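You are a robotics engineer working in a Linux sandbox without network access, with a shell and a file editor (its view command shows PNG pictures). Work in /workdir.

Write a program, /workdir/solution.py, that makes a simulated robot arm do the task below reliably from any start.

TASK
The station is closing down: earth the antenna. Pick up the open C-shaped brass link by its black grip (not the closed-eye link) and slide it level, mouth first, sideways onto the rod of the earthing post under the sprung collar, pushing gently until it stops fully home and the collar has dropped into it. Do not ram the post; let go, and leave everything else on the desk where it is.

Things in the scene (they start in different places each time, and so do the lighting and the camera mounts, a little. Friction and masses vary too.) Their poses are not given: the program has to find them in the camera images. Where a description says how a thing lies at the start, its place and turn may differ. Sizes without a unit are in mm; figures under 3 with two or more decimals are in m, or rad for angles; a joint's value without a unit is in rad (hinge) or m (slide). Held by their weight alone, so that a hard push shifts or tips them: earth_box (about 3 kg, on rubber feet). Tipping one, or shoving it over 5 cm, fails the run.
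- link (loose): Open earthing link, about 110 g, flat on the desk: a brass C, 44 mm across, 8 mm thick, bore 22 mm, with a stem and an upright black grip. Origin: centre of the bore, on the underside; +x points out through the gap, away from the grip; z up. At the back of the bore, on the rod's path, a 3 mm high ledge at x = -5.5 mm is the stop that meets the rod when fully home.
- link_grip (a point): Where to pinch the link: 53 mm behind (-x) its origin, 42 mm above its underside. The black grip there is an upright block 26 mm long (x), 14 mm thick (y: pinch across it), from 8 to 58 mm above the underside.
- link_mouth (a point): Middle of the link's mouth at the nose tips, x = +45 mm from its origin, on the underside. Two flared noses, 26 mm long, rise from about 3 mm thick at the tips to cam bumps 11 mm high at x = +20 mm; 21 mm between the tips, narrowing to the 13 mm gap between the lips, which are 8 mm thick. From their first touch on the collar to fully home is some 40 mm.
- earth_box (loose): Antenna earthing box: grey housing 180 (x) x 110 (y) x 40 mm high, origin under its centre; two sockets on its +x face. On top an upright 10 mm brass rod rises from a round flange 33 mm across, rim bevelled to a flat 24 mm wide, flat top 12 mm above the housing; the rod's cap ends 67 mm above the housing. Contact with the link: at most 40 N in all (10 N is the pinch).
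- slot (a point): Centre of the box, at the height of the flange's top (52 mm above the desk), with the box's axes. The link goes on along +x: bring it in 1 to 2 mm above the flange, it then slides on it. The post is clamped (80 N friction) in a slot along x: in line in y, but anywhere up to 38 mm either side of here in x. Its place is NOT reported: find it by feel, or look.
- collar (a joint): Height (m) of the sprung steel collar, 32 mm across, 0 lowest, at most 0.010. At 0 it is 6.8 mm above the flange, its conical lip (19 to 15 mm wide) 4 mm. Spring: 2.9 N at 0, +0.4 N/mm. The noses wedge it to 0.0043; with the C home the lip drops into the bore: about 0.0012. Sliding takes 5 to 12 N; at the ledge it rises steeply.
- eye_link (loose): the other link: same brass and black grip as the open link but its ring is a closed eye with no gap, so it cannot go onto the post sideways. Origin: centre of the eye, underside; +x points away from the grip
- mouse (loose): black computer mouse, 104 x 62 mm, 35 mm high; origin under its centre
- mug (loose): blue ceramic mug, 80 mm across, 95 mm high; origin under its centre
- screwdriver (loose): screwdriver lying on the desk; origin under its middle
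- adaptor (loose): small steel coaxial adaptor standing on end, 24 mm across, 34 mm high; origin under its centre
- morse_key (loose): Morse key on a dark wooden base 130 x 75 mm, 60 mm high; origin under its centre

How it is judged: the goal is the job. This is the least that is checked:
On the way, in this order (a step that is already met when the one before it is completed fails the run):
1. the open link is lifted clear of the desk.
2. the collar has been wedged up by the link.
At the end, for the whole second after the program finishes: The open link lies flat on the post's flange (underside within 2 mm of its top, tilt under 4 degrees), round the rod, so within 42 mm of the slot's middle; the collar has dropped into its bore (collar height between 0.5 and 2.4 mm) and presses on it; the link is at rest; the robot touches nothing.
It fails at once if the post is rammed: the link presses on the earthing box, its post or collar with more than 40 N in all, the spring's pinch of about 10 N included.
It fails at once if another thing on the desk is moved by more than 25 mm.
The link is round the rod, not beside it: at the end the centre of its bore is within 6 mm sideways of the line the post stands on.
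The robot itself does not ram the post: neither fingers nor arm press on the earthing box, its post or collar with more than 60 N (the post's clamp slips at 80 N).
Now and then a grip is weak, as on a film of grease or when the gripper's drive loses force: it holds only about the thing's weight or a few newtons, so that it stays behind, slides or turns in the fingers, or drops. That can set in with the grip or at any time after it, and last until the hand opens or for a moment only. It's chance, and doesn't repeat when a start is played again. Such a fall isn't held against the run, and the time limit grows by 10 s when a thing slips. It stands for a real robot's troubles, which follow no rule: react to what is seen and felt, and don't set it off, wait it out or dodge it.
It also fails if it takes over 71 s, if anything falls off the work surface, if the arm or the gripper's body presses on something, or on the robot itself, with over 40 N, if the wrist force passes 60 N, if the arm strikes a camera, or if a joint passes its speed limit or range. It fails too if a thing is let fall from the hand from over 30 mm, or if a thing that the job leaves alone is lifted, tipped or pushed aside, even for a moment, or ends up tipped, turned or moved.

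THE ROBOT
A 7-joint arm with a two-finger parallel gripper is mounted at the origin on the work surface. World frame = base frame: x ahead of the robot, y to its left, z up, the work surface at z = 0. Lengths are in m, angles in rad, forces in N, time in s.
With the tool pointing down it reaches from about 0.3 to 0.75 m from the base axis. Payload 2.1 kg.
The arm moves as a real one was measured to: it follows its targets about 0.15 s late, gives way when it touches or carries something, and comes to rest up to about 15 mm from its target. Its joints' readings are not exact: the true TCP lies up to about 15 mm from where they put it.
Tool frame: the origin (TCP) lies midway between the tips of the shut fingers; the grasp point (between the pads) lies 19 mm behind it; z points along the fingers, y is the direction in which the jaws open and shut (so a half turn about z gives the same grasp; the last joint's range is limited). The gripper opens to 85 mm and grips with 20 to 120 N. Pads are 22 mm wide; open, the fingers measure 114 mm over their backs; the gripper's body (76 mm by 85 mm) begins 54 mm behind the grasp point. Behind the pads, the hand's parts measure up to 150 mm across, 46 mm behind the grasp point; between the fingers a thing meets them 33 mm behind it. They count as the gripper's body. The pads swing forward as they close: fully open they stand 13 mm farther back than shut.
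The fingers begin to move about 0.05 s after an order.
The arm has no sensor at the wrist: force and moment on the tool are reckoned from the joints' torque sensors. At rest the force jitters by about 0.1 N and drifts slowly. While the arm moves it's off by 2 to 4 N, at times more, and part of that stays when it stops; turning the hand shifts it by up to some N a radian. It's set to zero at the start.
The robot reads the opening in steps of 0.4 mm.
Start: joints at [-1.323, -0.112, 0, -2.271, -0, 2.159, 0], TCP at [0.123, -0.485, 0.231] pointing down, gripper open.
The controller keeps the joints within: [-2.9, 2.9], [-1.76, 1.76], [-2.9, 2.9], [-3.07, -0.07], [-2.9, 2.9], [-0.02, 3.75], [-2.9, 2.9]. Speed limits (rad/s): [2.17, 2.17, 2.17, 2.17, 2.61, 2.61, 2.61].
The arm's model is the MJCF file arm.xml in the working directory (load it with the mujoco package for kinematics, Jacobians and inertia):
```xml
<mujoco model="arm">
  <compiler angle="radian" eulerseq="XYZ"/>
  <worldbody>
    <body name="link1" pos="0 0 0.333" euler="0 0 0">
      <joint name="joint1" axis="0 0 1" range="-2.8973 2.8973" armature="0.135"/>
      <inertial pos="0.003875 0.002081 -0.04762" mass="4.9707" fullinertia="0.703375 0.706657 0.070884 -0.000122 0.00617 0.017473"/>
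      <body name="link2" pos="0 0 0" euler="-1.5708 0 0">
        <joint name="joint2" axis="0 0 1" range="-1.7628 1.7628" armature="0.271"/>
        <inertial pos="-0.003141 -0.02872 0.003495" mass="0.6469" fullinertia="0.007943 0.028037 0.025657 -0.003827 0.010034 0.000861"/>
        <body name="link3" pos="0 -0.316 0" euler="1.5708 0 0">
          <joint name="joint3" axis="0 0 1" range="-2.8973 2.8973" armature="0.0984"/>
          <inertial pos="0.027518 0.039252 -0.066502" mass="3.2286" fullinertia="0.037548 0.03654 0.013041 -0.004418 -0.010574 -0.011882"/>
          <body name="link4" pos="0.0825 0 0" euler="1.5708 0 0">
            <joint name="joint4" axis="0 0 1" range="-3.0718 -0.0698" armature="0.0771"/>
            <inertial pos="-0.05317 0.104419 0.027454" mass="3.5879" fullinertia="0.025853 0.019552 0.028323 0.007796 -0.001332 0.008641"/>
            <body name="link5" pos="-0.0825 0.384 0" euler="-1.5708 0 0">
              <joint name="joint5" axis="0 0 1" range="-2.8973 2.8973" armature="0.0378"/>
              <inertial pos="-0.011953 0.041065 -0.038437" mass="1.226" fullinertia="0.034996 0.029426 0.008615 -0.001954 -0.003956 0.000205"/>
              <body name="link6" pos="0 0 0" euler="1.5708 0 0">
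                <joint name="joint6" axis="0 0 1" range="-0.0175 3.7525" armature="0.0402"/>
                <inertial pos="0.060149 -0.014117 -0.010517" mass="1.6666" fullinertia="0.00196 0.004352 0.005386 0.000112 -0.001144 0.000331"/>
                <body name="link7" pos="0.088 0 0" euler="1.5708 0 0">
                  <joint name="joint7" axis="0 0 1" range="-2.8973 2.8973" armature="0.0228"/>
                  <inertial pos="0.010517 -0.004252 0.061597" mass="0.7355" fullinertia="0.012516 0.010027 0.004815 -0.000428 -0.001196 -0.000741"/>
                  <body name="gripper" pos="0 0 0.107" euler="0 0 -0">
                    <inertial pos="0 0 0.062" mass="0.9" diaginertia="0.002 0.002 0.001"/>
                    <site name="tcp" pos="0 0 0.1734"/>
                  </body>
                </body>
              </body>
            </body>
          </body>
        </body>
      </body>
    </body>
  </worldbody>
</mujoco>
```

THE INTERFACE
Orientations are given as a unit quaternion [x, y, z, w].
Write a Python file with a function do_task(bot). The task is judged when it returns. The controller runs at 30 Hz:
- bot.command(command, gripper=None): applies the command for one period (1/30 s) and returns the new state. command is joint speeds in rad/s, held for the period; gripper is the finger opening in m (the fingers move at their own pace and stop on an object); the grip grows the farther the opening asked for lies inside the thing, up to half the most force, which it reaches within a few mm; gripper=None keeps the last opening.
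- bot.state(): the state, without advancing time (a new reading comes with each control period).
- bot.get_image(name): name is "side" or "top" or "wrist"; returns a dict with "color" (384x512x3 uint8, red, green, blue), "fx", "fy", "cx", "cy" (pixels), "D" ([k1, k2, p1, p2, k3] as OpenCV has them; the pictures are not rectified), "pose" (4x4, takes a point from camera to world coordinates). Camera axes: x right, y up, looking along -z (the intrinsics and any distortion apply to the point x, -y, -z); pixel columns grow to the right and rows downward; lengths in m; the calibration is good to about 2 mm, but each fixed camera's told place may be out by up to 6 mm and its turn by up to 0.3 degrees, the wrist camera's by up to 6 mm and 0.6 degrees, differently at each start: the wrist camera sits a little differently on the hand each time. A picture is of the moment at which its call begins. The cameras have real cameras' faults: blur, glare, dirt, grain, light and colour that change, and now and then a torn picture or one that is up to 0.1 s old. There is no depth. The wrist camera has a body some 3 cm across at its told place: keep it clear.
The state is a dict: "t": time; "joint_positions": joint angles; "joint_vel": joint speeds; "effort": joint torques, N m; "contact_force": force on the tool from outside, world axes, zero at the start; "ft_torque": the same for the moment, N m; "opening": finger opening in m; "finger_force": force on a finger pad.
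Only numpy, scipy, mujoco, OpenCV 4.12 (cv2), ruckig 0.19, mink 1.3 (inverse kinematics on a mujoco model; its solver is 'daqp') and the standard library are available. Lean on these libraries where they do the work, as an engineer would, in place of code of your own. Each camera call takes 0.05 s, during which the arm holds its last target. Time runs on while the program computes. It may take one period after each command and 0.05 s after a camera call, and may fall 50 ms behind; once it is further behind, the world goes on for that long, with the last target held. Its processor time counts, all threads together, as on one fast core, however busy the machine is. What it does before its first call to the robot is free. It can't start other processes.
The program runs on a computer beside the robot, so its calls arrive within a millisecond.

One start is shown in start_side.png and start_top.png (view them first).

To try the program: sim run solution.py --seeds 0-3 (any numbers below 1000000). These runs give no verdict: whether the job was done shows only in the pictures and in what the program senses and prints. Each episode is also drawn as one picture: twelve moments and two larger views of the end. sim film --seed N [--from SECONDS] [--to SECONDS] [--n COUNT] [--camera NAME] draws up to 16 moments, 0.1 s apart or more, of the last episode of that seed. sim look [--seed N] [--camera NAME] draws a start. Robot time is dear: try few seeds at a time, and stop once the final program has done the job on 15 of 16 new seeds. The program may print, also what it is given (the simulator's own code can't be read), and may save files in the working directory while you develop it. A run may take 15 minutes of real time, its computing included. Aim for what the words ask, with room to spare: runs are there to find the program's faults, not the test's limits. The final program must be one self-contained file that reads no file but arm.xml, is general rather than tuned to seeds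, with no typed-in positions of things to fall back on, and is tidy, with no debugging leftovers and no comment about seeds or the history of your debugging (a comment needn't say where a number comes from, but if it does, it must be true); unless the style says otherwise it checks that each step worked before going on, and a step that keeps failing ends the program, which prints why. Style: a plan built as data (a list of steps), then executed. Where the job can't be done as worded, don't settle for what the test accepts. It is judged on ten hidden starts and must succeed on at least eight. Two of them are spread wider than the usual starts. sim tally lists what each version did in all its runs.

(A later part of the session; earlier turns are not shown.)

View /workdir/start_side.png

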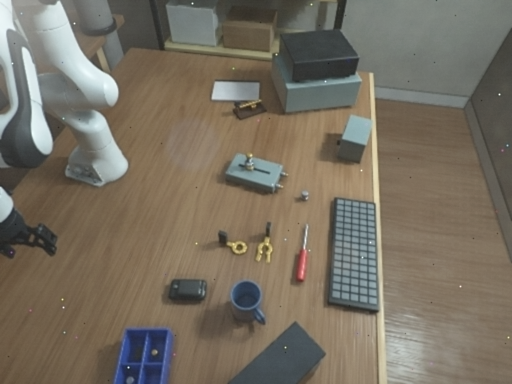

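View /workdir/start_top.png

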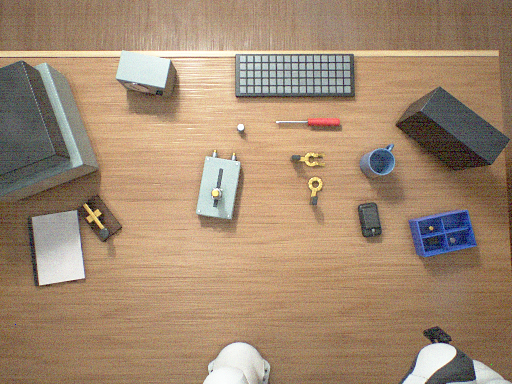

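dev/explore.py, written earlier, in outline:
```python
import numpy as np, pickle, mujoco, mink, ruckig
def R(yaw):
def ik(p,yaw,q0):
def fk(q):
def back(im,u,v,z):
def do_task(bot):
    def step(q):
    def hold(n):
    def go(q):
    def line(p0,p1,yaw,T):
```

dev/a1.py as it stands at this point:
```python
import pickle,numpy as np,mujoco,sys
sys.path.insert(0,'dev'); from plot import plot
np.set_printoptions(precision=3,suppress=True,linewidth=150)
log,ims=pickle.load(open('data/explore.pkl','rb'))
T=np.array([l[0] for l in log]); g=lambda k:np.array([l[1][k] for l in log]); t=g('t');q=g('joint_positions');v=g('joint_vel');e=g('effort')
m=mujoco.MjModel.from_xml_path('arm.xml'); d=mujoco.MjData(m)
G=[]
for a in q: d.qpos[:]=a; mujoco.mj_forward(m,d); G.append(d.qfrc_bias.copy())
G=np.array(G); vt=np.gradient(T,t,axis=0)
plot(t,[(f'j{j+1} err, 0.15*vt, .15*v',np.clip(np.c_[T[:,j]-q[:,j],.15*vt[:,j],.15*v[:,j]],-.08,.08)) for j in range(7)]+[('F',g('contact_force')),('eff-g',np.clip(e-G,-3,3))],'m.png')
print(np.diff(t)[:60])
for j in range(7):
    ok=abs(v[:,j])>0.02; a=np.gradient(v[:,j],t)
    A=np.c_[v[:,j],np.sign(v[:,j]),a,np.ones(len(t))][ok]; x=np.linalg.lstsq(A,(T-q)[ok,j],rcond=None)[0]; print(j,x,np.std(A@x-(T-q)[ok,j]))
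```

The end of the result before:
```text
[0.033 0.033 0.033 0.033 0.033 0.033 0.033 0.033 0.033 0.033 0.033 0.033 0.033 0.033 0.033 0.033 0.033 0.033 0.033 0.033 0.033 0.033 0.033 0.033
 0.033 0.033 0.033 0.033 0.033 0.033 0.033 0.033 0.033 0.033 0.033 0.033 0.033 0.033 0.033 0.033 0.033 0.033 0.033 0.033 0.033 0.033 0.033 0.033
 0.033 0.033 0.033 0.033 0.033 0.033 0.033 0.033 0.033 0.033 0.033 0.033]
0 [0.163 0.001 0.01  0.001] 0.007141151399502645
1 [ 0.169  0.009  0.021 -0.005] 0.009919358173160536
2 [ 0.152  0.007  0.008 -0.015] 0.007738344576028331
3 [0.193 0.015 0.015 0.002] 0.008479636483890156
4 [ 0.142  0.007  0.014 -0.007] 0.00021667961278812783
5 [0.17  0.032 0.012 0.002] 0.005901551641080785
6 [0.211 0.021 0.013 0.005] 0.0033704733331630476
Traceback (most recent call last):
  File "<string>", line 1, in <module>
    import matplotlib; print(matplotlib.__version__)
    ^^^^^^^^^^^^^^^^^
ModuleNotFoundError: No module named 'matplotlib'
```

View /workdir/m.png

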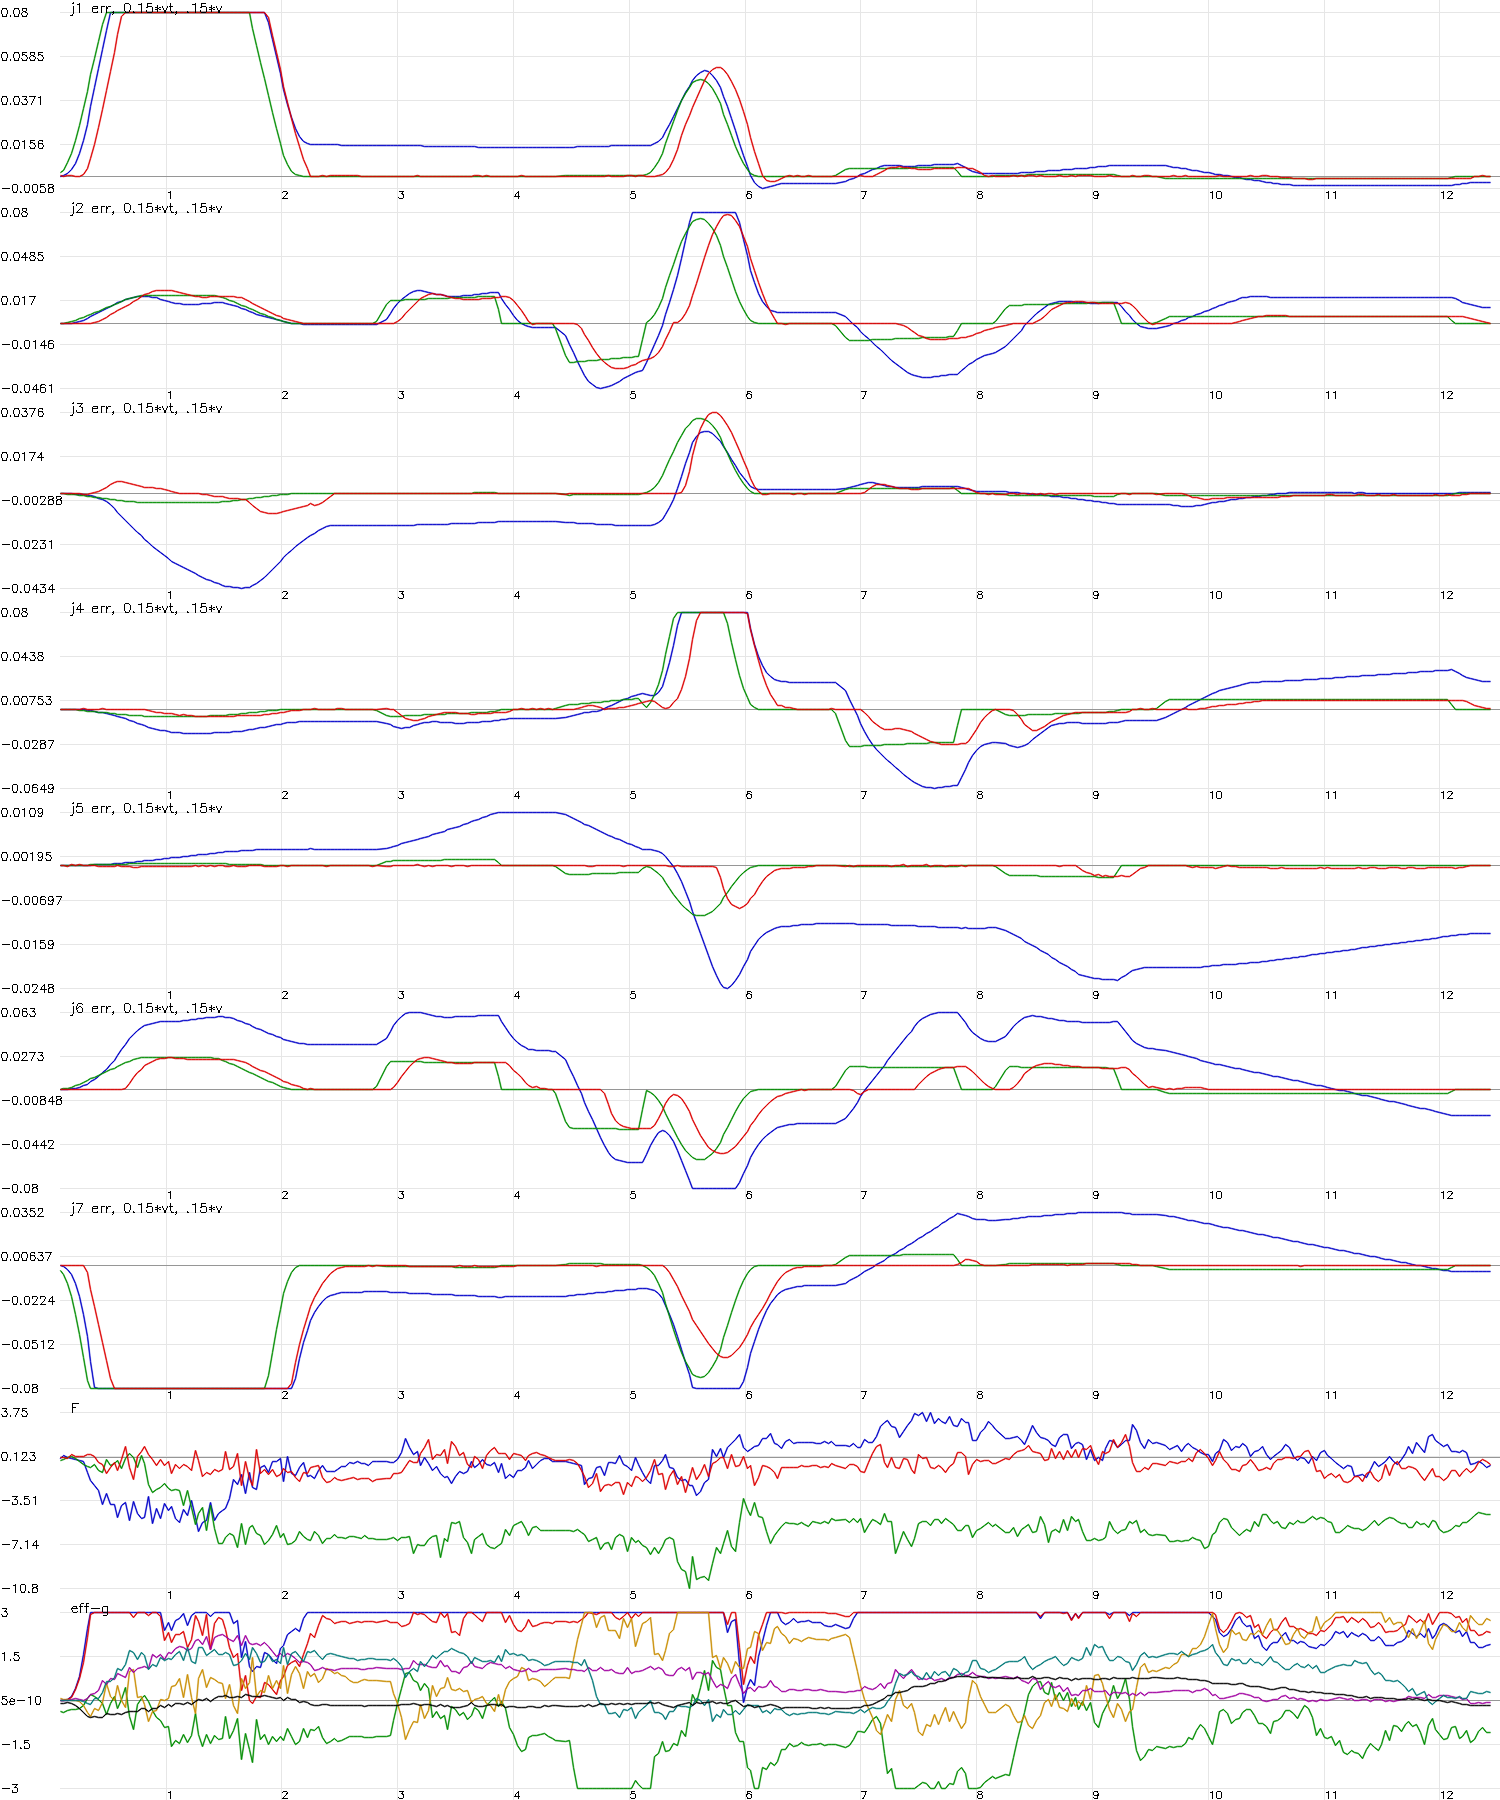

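```bash
cd /workdir; cat > dev/armsim.py <<'E'
import numpy as np, mujoco
class Sim:
    def __init__(s,P,q0,n=8):
        s.m=mujoco.MjModel.from_xml_path('arm.xml'); s.m.opt.gravity[:]=0; s.n=n; s.m.opt.timestep=1/30/n; s.m.opt.integrator=3
        s.Kq=P[:7]; s.m.dof_damping[:]=P[7:14]; s.m.dof_frictionloss[:]=P[14:21]; s.m.dof_solimp[:,:2]=0.9999; s.m.dof_solref[:,0]=2/30/n
        s.Kx=np.repeat(P[21:23],3); s.Dx=np.repeat(P[23:25],3); s.delay=P[25]
        s.d=mujoco.MjData(s.m); s.d.qpos[:]=q0; s.h=[np.array(q0)]*4; s.J=np.zeros((6,7)); s.ext=None; mujoco.mj_forward(s.m,s.d)
    def step(s,T):
        s.h=s.h[1:]+[T.copy()]; d=s.d
        for k in range(s.n):
            x=min(max(2+(k+1)/s.n-s.delay*30,0),2.9999); i=int(x); tg=s.h[i]+(s.h[i+1]-s.h[i])*(x-i)
            mujoco.mj_jacSite(s.m,d,s.J[:3],s.J[3:],0); e=tg-d.qpos
            w=s.Kx*(s.J@e)-s.Dx*(s.J@d.qvel)
            if s.ext: w=w+s.ext(d.site_xpos[0],s.J@d.qvel)
            d.qfrc_applied[:]=s.Kq*e+s.J.T@w; mujoco.mj_step(s.m,d)
        return d.qpos.copy()
E
cat > dev/fit.py <<'E'
import pickle,numpy as np,sys
sys.path.insert(0,'dev'); from armsim import Sim
from scipy.optimize import least_squares
np.set_printoptions(precision=3,suppress=True,linewidth=150)
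log,ims=pickle.load(open('data/explore.pkl','rb'))
T=np.array([l[0] for l in log]); g=lambda k:np.array([l[1][k] for l in log]); t=g('t');q=g('joint_positions')
P0=np.array([40,30,50,25,35,25,10,4,6,5,5,3,2,1,.5,.8,.5,.9,.6,.8,.5,400,15,37,2,0.01])
def res(x):
    s=Sim(P0*np.exp(x),q[0]); return np.r_[((np.array([s.step(a) for a in T])-q)*1e3).ravel(),x*3]
print(np.std(res(P0*0)))
r=least_squares(res,P0*0,diff_step=None,x_scale=1,max_nfev=15,jac=lambda x:(lambda r0:np.array([(res(x+.01*e)-r0)/.01 for e in np.eye(len(x))]).T)(res(x)))
P=P0*np.exp(r.x); print(P[:21].reshape(3,7),P[21:],r.fun[:-26].reshape(-1,7).std(0)); np.save('data/P.npy',P)
E
time python dev/fit.py
```

```text
16.736229322893067
[[41.35  20.538 76.469 65.989 75.734 46.791  3.473]
 [ 5.633  5.237  6.944  7.948  2.381  3.239  0.283]
 [ 1.024  1.27   1.047  1.084  1.65   2.086  0.309]] [739.084  14.533  30.382   1.688   0.08 ] [1.227 1.561 0.687 2.539 0.799 2.166 1.301]

real	0m17.821s
user	0m20.959s
sys	0m0.128s
```

```bash
cd /workdir; cat > dev/ctl.py <<'E'
import numpy as np,sys
sys.path.insert(0,'dev'); from armsim import Sim
from explore import *
from scipy.spatial.transform import Rotation as Ro
np.set_printoptions(precision=2,suppress=True,linewidth=150)
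P=np.load('data/P.npy'); 
def path(q0,p,yaw):
    Q=[ik(p,yaw,q0)]; u=np.array([np.cos(yaw),np.sin(yaw),0]); p=np.array(p); 
    for v,T in [(np.array([0,0,-.05]),1),(0*u,.7),(np.array([0,0,-.01]),1.5),(np.array([0,0,.02]),.7),(0*u,.7),(.02*u,3),(0*u,1)]:
        for k in range(int(T*30)): p=p+v/30; Q.append(ik(p,yaw,Q[-1]))
    from scipy.ndimage import uniform_filter1d
    return uniform_filter1d(np.array(Q),5,axis=0,mode='nearest')
paths=[path(np.array([0,.3,0,-2.2,0,2.5,-2.6]),[.55,.1,.15],-.3),path(np.array([0,.3,0,-2.2,0,2.5,2.6]),[.45,.1,.15],.2)]
def run(c,Q,Pm):
    kp,ki,ff,eps,lam,lead,la=c
    s=Sim(Pm,Q[0]); q=Q[0].copy(); I=np.zeros(7); V=np.gradient(Q,axis=0)*30; E=[]; J=np.zeros((6,7))
    for k in range(len(Q)):
        e=Q[k]-q; d.qpos[:]=q; mujoco.mj_kinematics(m,d); mujoco.mj_comPos(m,d); mujoco.mj_jacSite(m,d,J[:3],J[3:],0); E.append(J@e)
        K=np.diag(P[:7])+J.T@(np.repeat(P[21:23],3)[:,None]*J); v=V[min(k+int(la),len(Q)-1)]
        I+=ki*e/30
        q=s.step(Q[k]+lead*v+kp*e+I+np.linalg.solve(K,ff*P[14:21]*np.tanh((v+lam*e)/eps)))
    return np.array(E)
rng=np.random.default_rng(0); Ps=[P*np.exp(rng.normal(0,.15,26)) for _ in range(3)]
def ev(c):
    E=np.vstack([run(c,Q,p) for Q in paths for p in Ps])*1e3; return np.r_[np.sqrt((E**2).mean(0)),np.abs(E).max(0)]
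for c in [(0,0,0,.01,0,.16,0),(0,4,0,.01,0,.16,0),(1,5,0,.01,0,.16,0),(1,5,.8,.01,0,.16,0),(1,5,.8,.01,2,.16,0),(1,3,.8,.02,4,.16,0),(1,3,.8,.01,2,.16,2),(.5,3,.8,.01,2,.16,2),(1.5,3,.8,.01,2,.16,2),(1,2,.9,.005,1,.16,2),(1,3,.8,.005,2,.16,2),(1,3,.6,.005,2,.16,2),(2,5,.6,.005,1,.16,2)]:
    print(c,ev(c))
E
python dev/ctl.py
```

```text
(0, 0, 0, 0.01, 0, 0.16, 0) [ 2.1   1.33  2.9  18.49 16.86 11.21  4.19  3.39  8.24 46.62 25.31 23.93]
(0, 4, 0, 0.01, 0, 0.16, 0) [ 1.63  0.84  1.97 11.86  5.15  7.07  6.68  4.    7.91 35.13 20.61 28.55]
(1, 5, 0, 0.01, 0, 0.16, 0) [ 191.61  120.65  117.56  266.14  295.76  359.93 2189.88 1755.16 1280.27 4333.41 4233.31 5420.55]
(1, 5, 0.8, 0.01, 0, 0.16, 0) [ 164.54  152.44  121.22  285.38  280.41  387.96 1677.54 1857.43 1404.07 3742.02 2932.17 4086.32]
(1, 5, 0.8, 0.01, 2, 0.16, 0) [ 316.47  293.56  227.5   527.19  511.14  739.21 2715.26 3070.14 2390.82 4238.24 4751.44 6761.21]
(1, 3, 0.8, 0.02, 4, 0.16, 0) [ 140.6   145.23  111.17  255.33  280.1   362.38 2203.5  3258.11 1213.78 5127.64 4642.31 6827.6 ]
(1, 3, 0.8, 0.01, 2, 0.16, 2) [ 160.17  143.02  106.1   221.35  211.11  335.08 3725.28 2132.72 1751.6  3100.04 4065.02 4392.34]
(0.5, 3, 0.8, 0.01, 2, 0.16, 2) [ 0.6   0.49  1.17  3.21  1.88  2.41  3.44  3.05  6.67 15.12  8.81 12.44]
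(1.5, 3, 0.8, 0.01, 2, 0.16, 2) [3.12e+05 1.18e+06 8.84e+05 3.21e+06 2.78e+06 3.93e+06 1.15e+07 4.52e+07 3.43e+07 1.24e+08 8.00e+07 1.48e+08]
(1, 2, 0.9, 0.005, 1, 0.16, 2) [ 45.34  39.52  40.38  52.16  59.82  62.9  508.87 302.19 483.87 630.46 743.76 529.56]
(1, 3, 0.8, 0.005, 2, 0.16, 2) [ 129.64  116.61   99.28  239.45  246.98  288.09 3043.91 2344.88 1485.42 4553.86 2697.35 5286.15]
(1, 3, 0.6, 0.005, 2, 0.16, 2) [  64.63   56.72   64.56   94.04  119.57  124.   1211.31  845.39  794.63 1350.32 1681.99 1511.18]
(2, 5, 0.6, 0.005, 1, 0.16, 2) [2.90e+06 4.08e+06 2.44e+06 7.50e+06 5.78e+06 6.92e+06 6.95e+07 1.03e+08 7.31e+07 1.85e+08 1.45e+08 1.32e+08]
WARNING: Nan, Inf or huge value in QACC at DOF 0. The simulation is unstable. Time = 7.5458.

WARNING: Nan, Inf or huge value in QACC at DOF 0. The simulation is unstable. Time = 5.5333.

WARNING: Nan, Inf or huge value in QACC at DOF 0. The simulation is unstable. Time = 4.3917.

WARNING: Nan, Inf or huge value in QACC at DOF 0. The simulation is unstable. Time = 5.9958.

WARNING: Nan, Inf or huge value in QACC at DOF 0. The simulation is unstable. Time = 5.9333.
```

```bash
cd /workdir; cat > dev/r1.py <<'E'
import pickle,numpy as np,cv2
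log,ims=pickle.load(open('data/explore.pkl','rb'))
def proj(im,P):
    c=(P-im['pose'][:3,3])@im['pose'][:3,:3]; x=c[...,0]/-c[...,2]; y=c[...,1]/c[...,2]; r=x*x+y*y; f=1+im['D'][0]*r+im['D'][1]*r*r
    return np.stack([im['fx']*x*f+im['cx'],im['fy']*y*f+im['cy']],-1)
def rect(im,c,yaw,z,hx,hy,res):
    a,b=np.meshgrid(np.arange(-hx,hx,res),-np.arange(-hy,hy,res)); P=np.stack([c[0]+a*np.cos(yaw)-b*np.sin(yaw),c[1]+a*np.sin(yaw)+b*np.cos(yaw),a*0+z],-1)
    o=cv2.remap(im['color'][...,::-1],proj(im,P).astype(np.float32),None,cv2.INTER_CUBIC)
    for x in np.arange(-hx,hx,.01):
        for y in np.arange(-hy,hy,.01): cv2.circle(o,(round((x+hx)/res),round((y+hy)/res)),1,(255,0,0),-1)
    return o
if __name__=='__main__':
  o=[rect(ims[k][1],[.5474,-.0869],-.95,.008,.09,.04,.000125) for k in (0,1)]+[rect(ims[2][1],[.6694,.09],-.373,.04,.12,.07,.000125*4/3)]
  cv2.imwrite('m.png',np.vstack([i[:,:1440] for i in o]))
E
python dev/r1.py
```

View /workdir/m.png

View /workdir/pics/film_3_0.png

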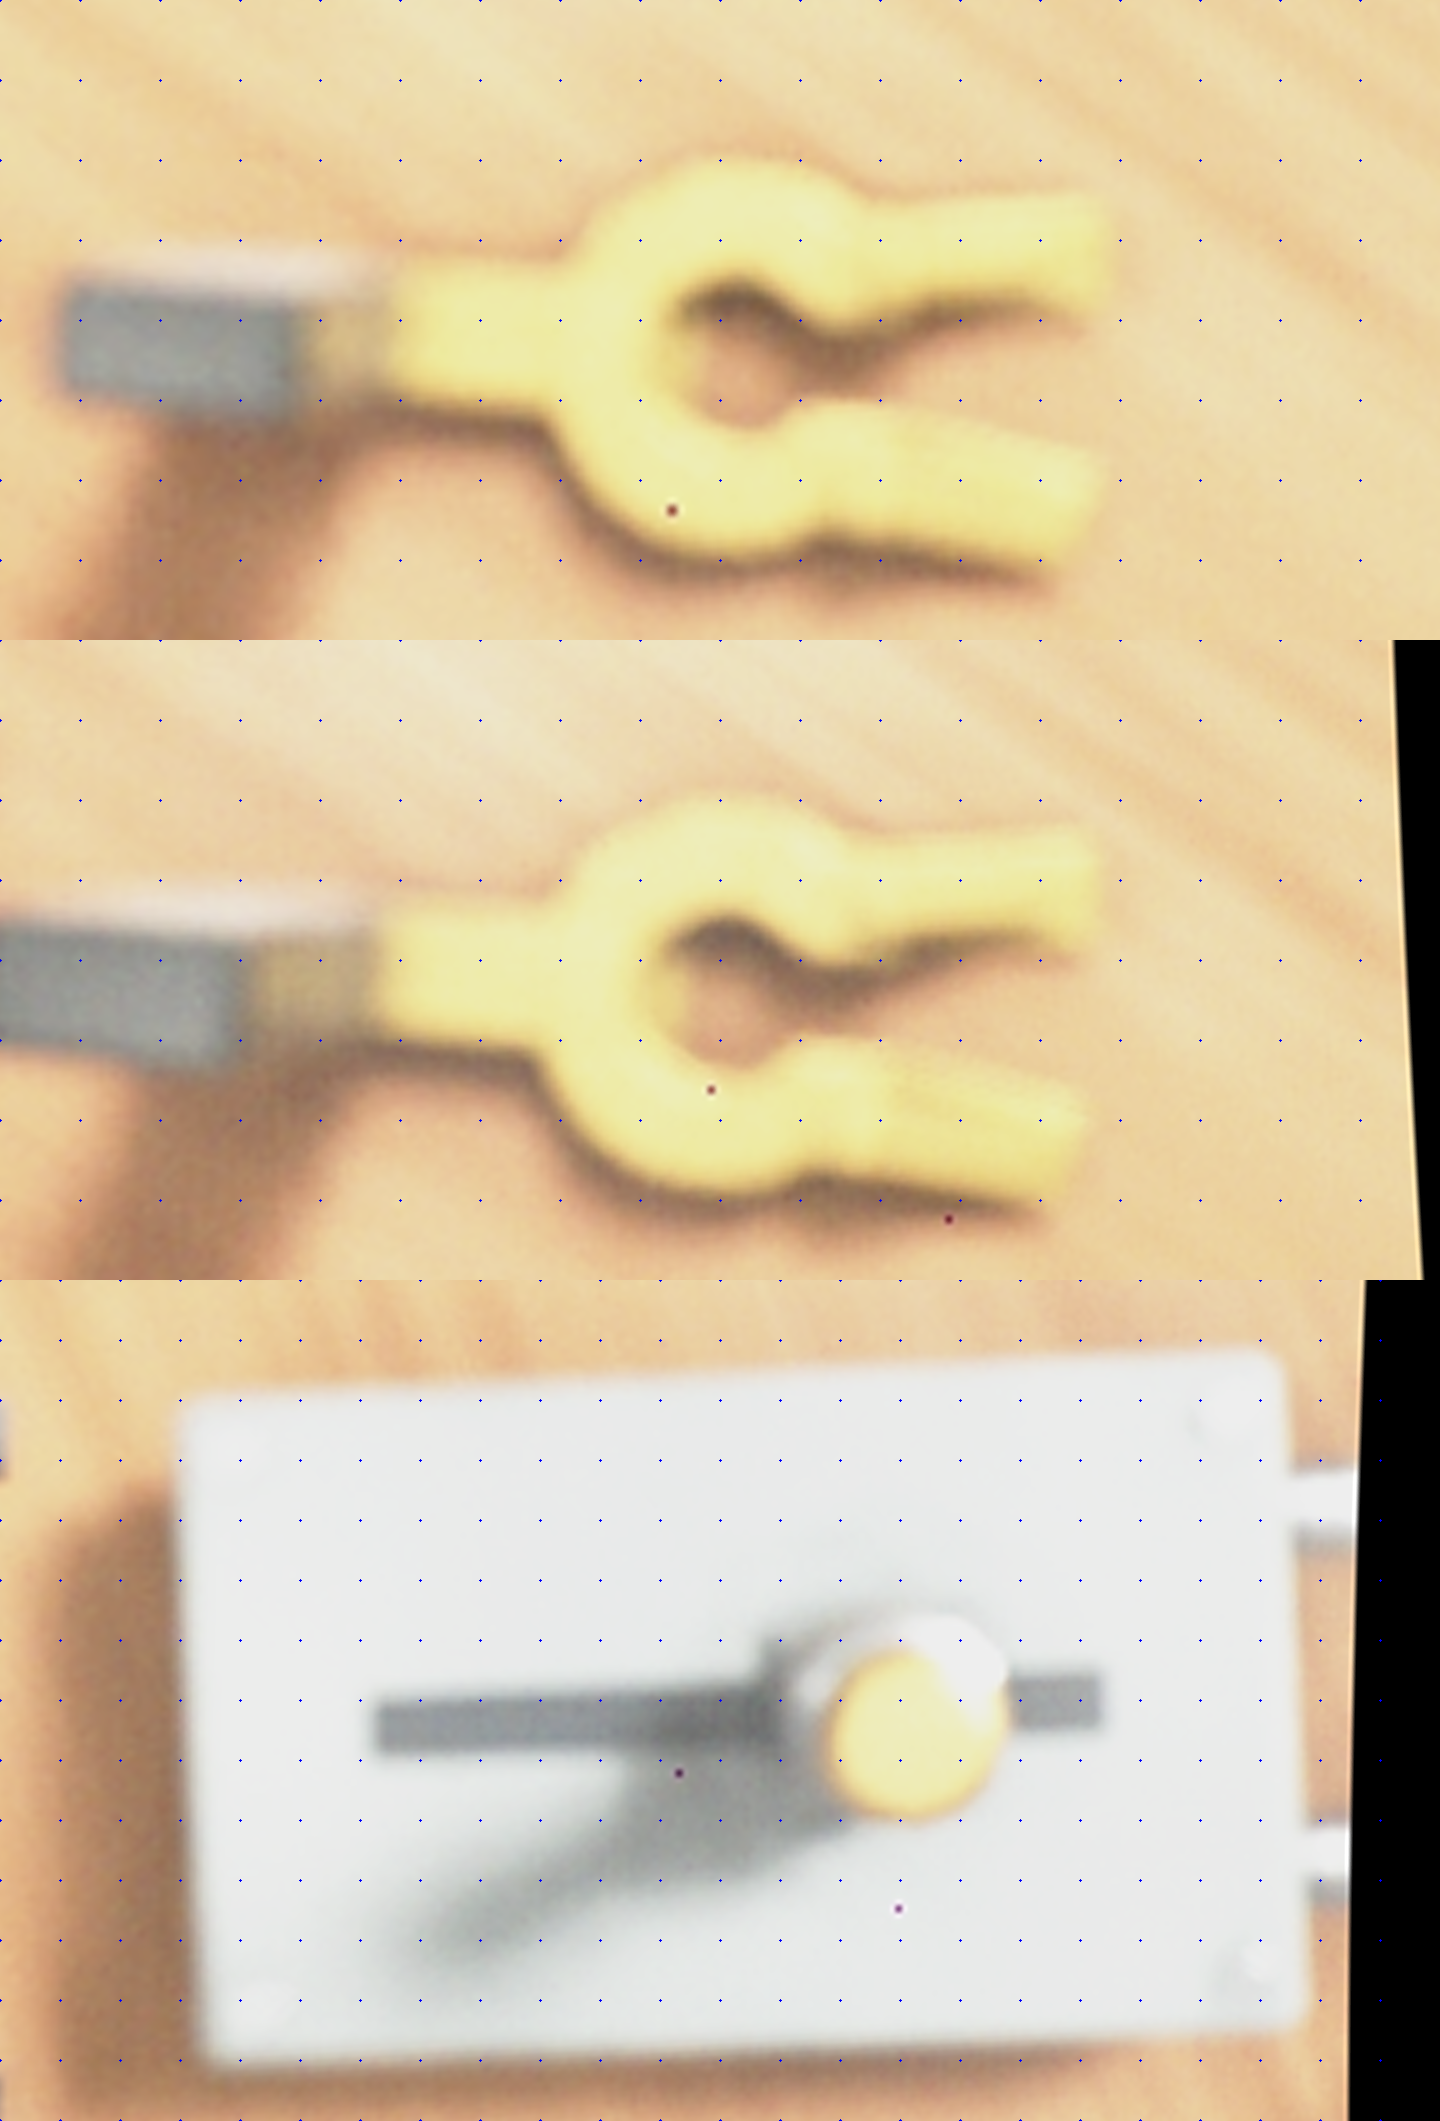

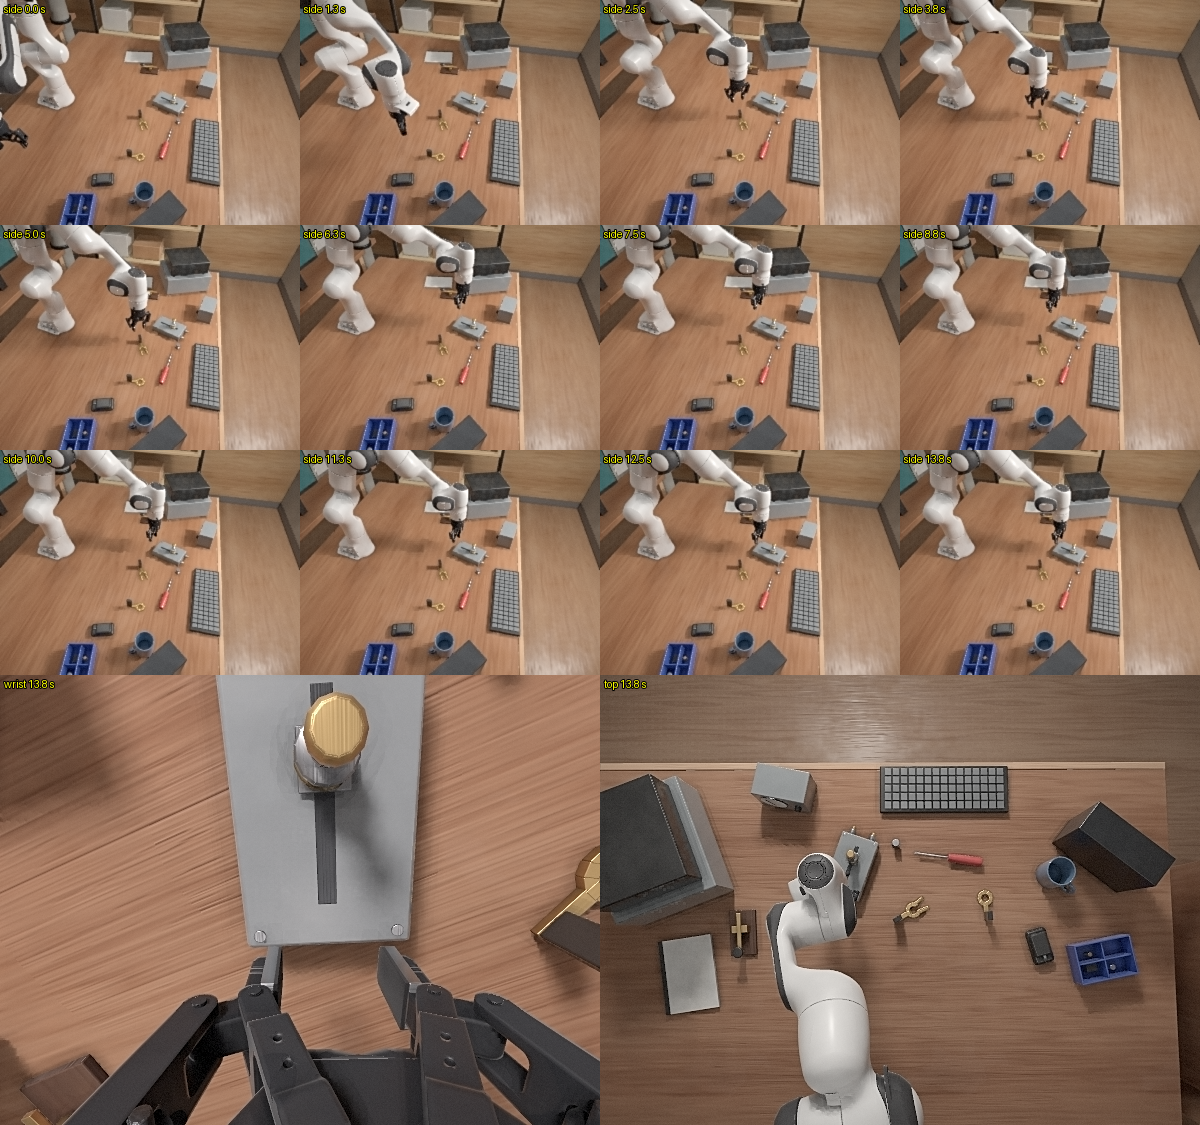

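```bash
cd /workdir; mkdir -p data/look; for s in $(seq 0 47); do f=$(sim look --seed $s --camera top | awk '{print $2}'); mv $f data/look/top$s.png; done; for s in $(seq 0 15); do f=$(sim look --seed $s --camera wrist | awk '{print $2}'); mv $f data/look/wrist$s.png; done; python -c "
import cv2,numpy as np
ims=[cv2.imread(f'data/look/wrist{i}.png') for i in range(16)]
cv2.imwrite('m.png',np.vstack([np.hstack(ims[i:i+4]) for i in range(0,16,4)]))
ims=[cv2.imread(f'data/look/top{i}.png')[60:270,100:440] for i in range(12,48)]
cv2.imwrite('m2.png',np.vstack([np.hstack(ims[i:i+5]) for i in range(0,35,5)]))"
```

View /workdir/m.png

View /workdir/m2.png

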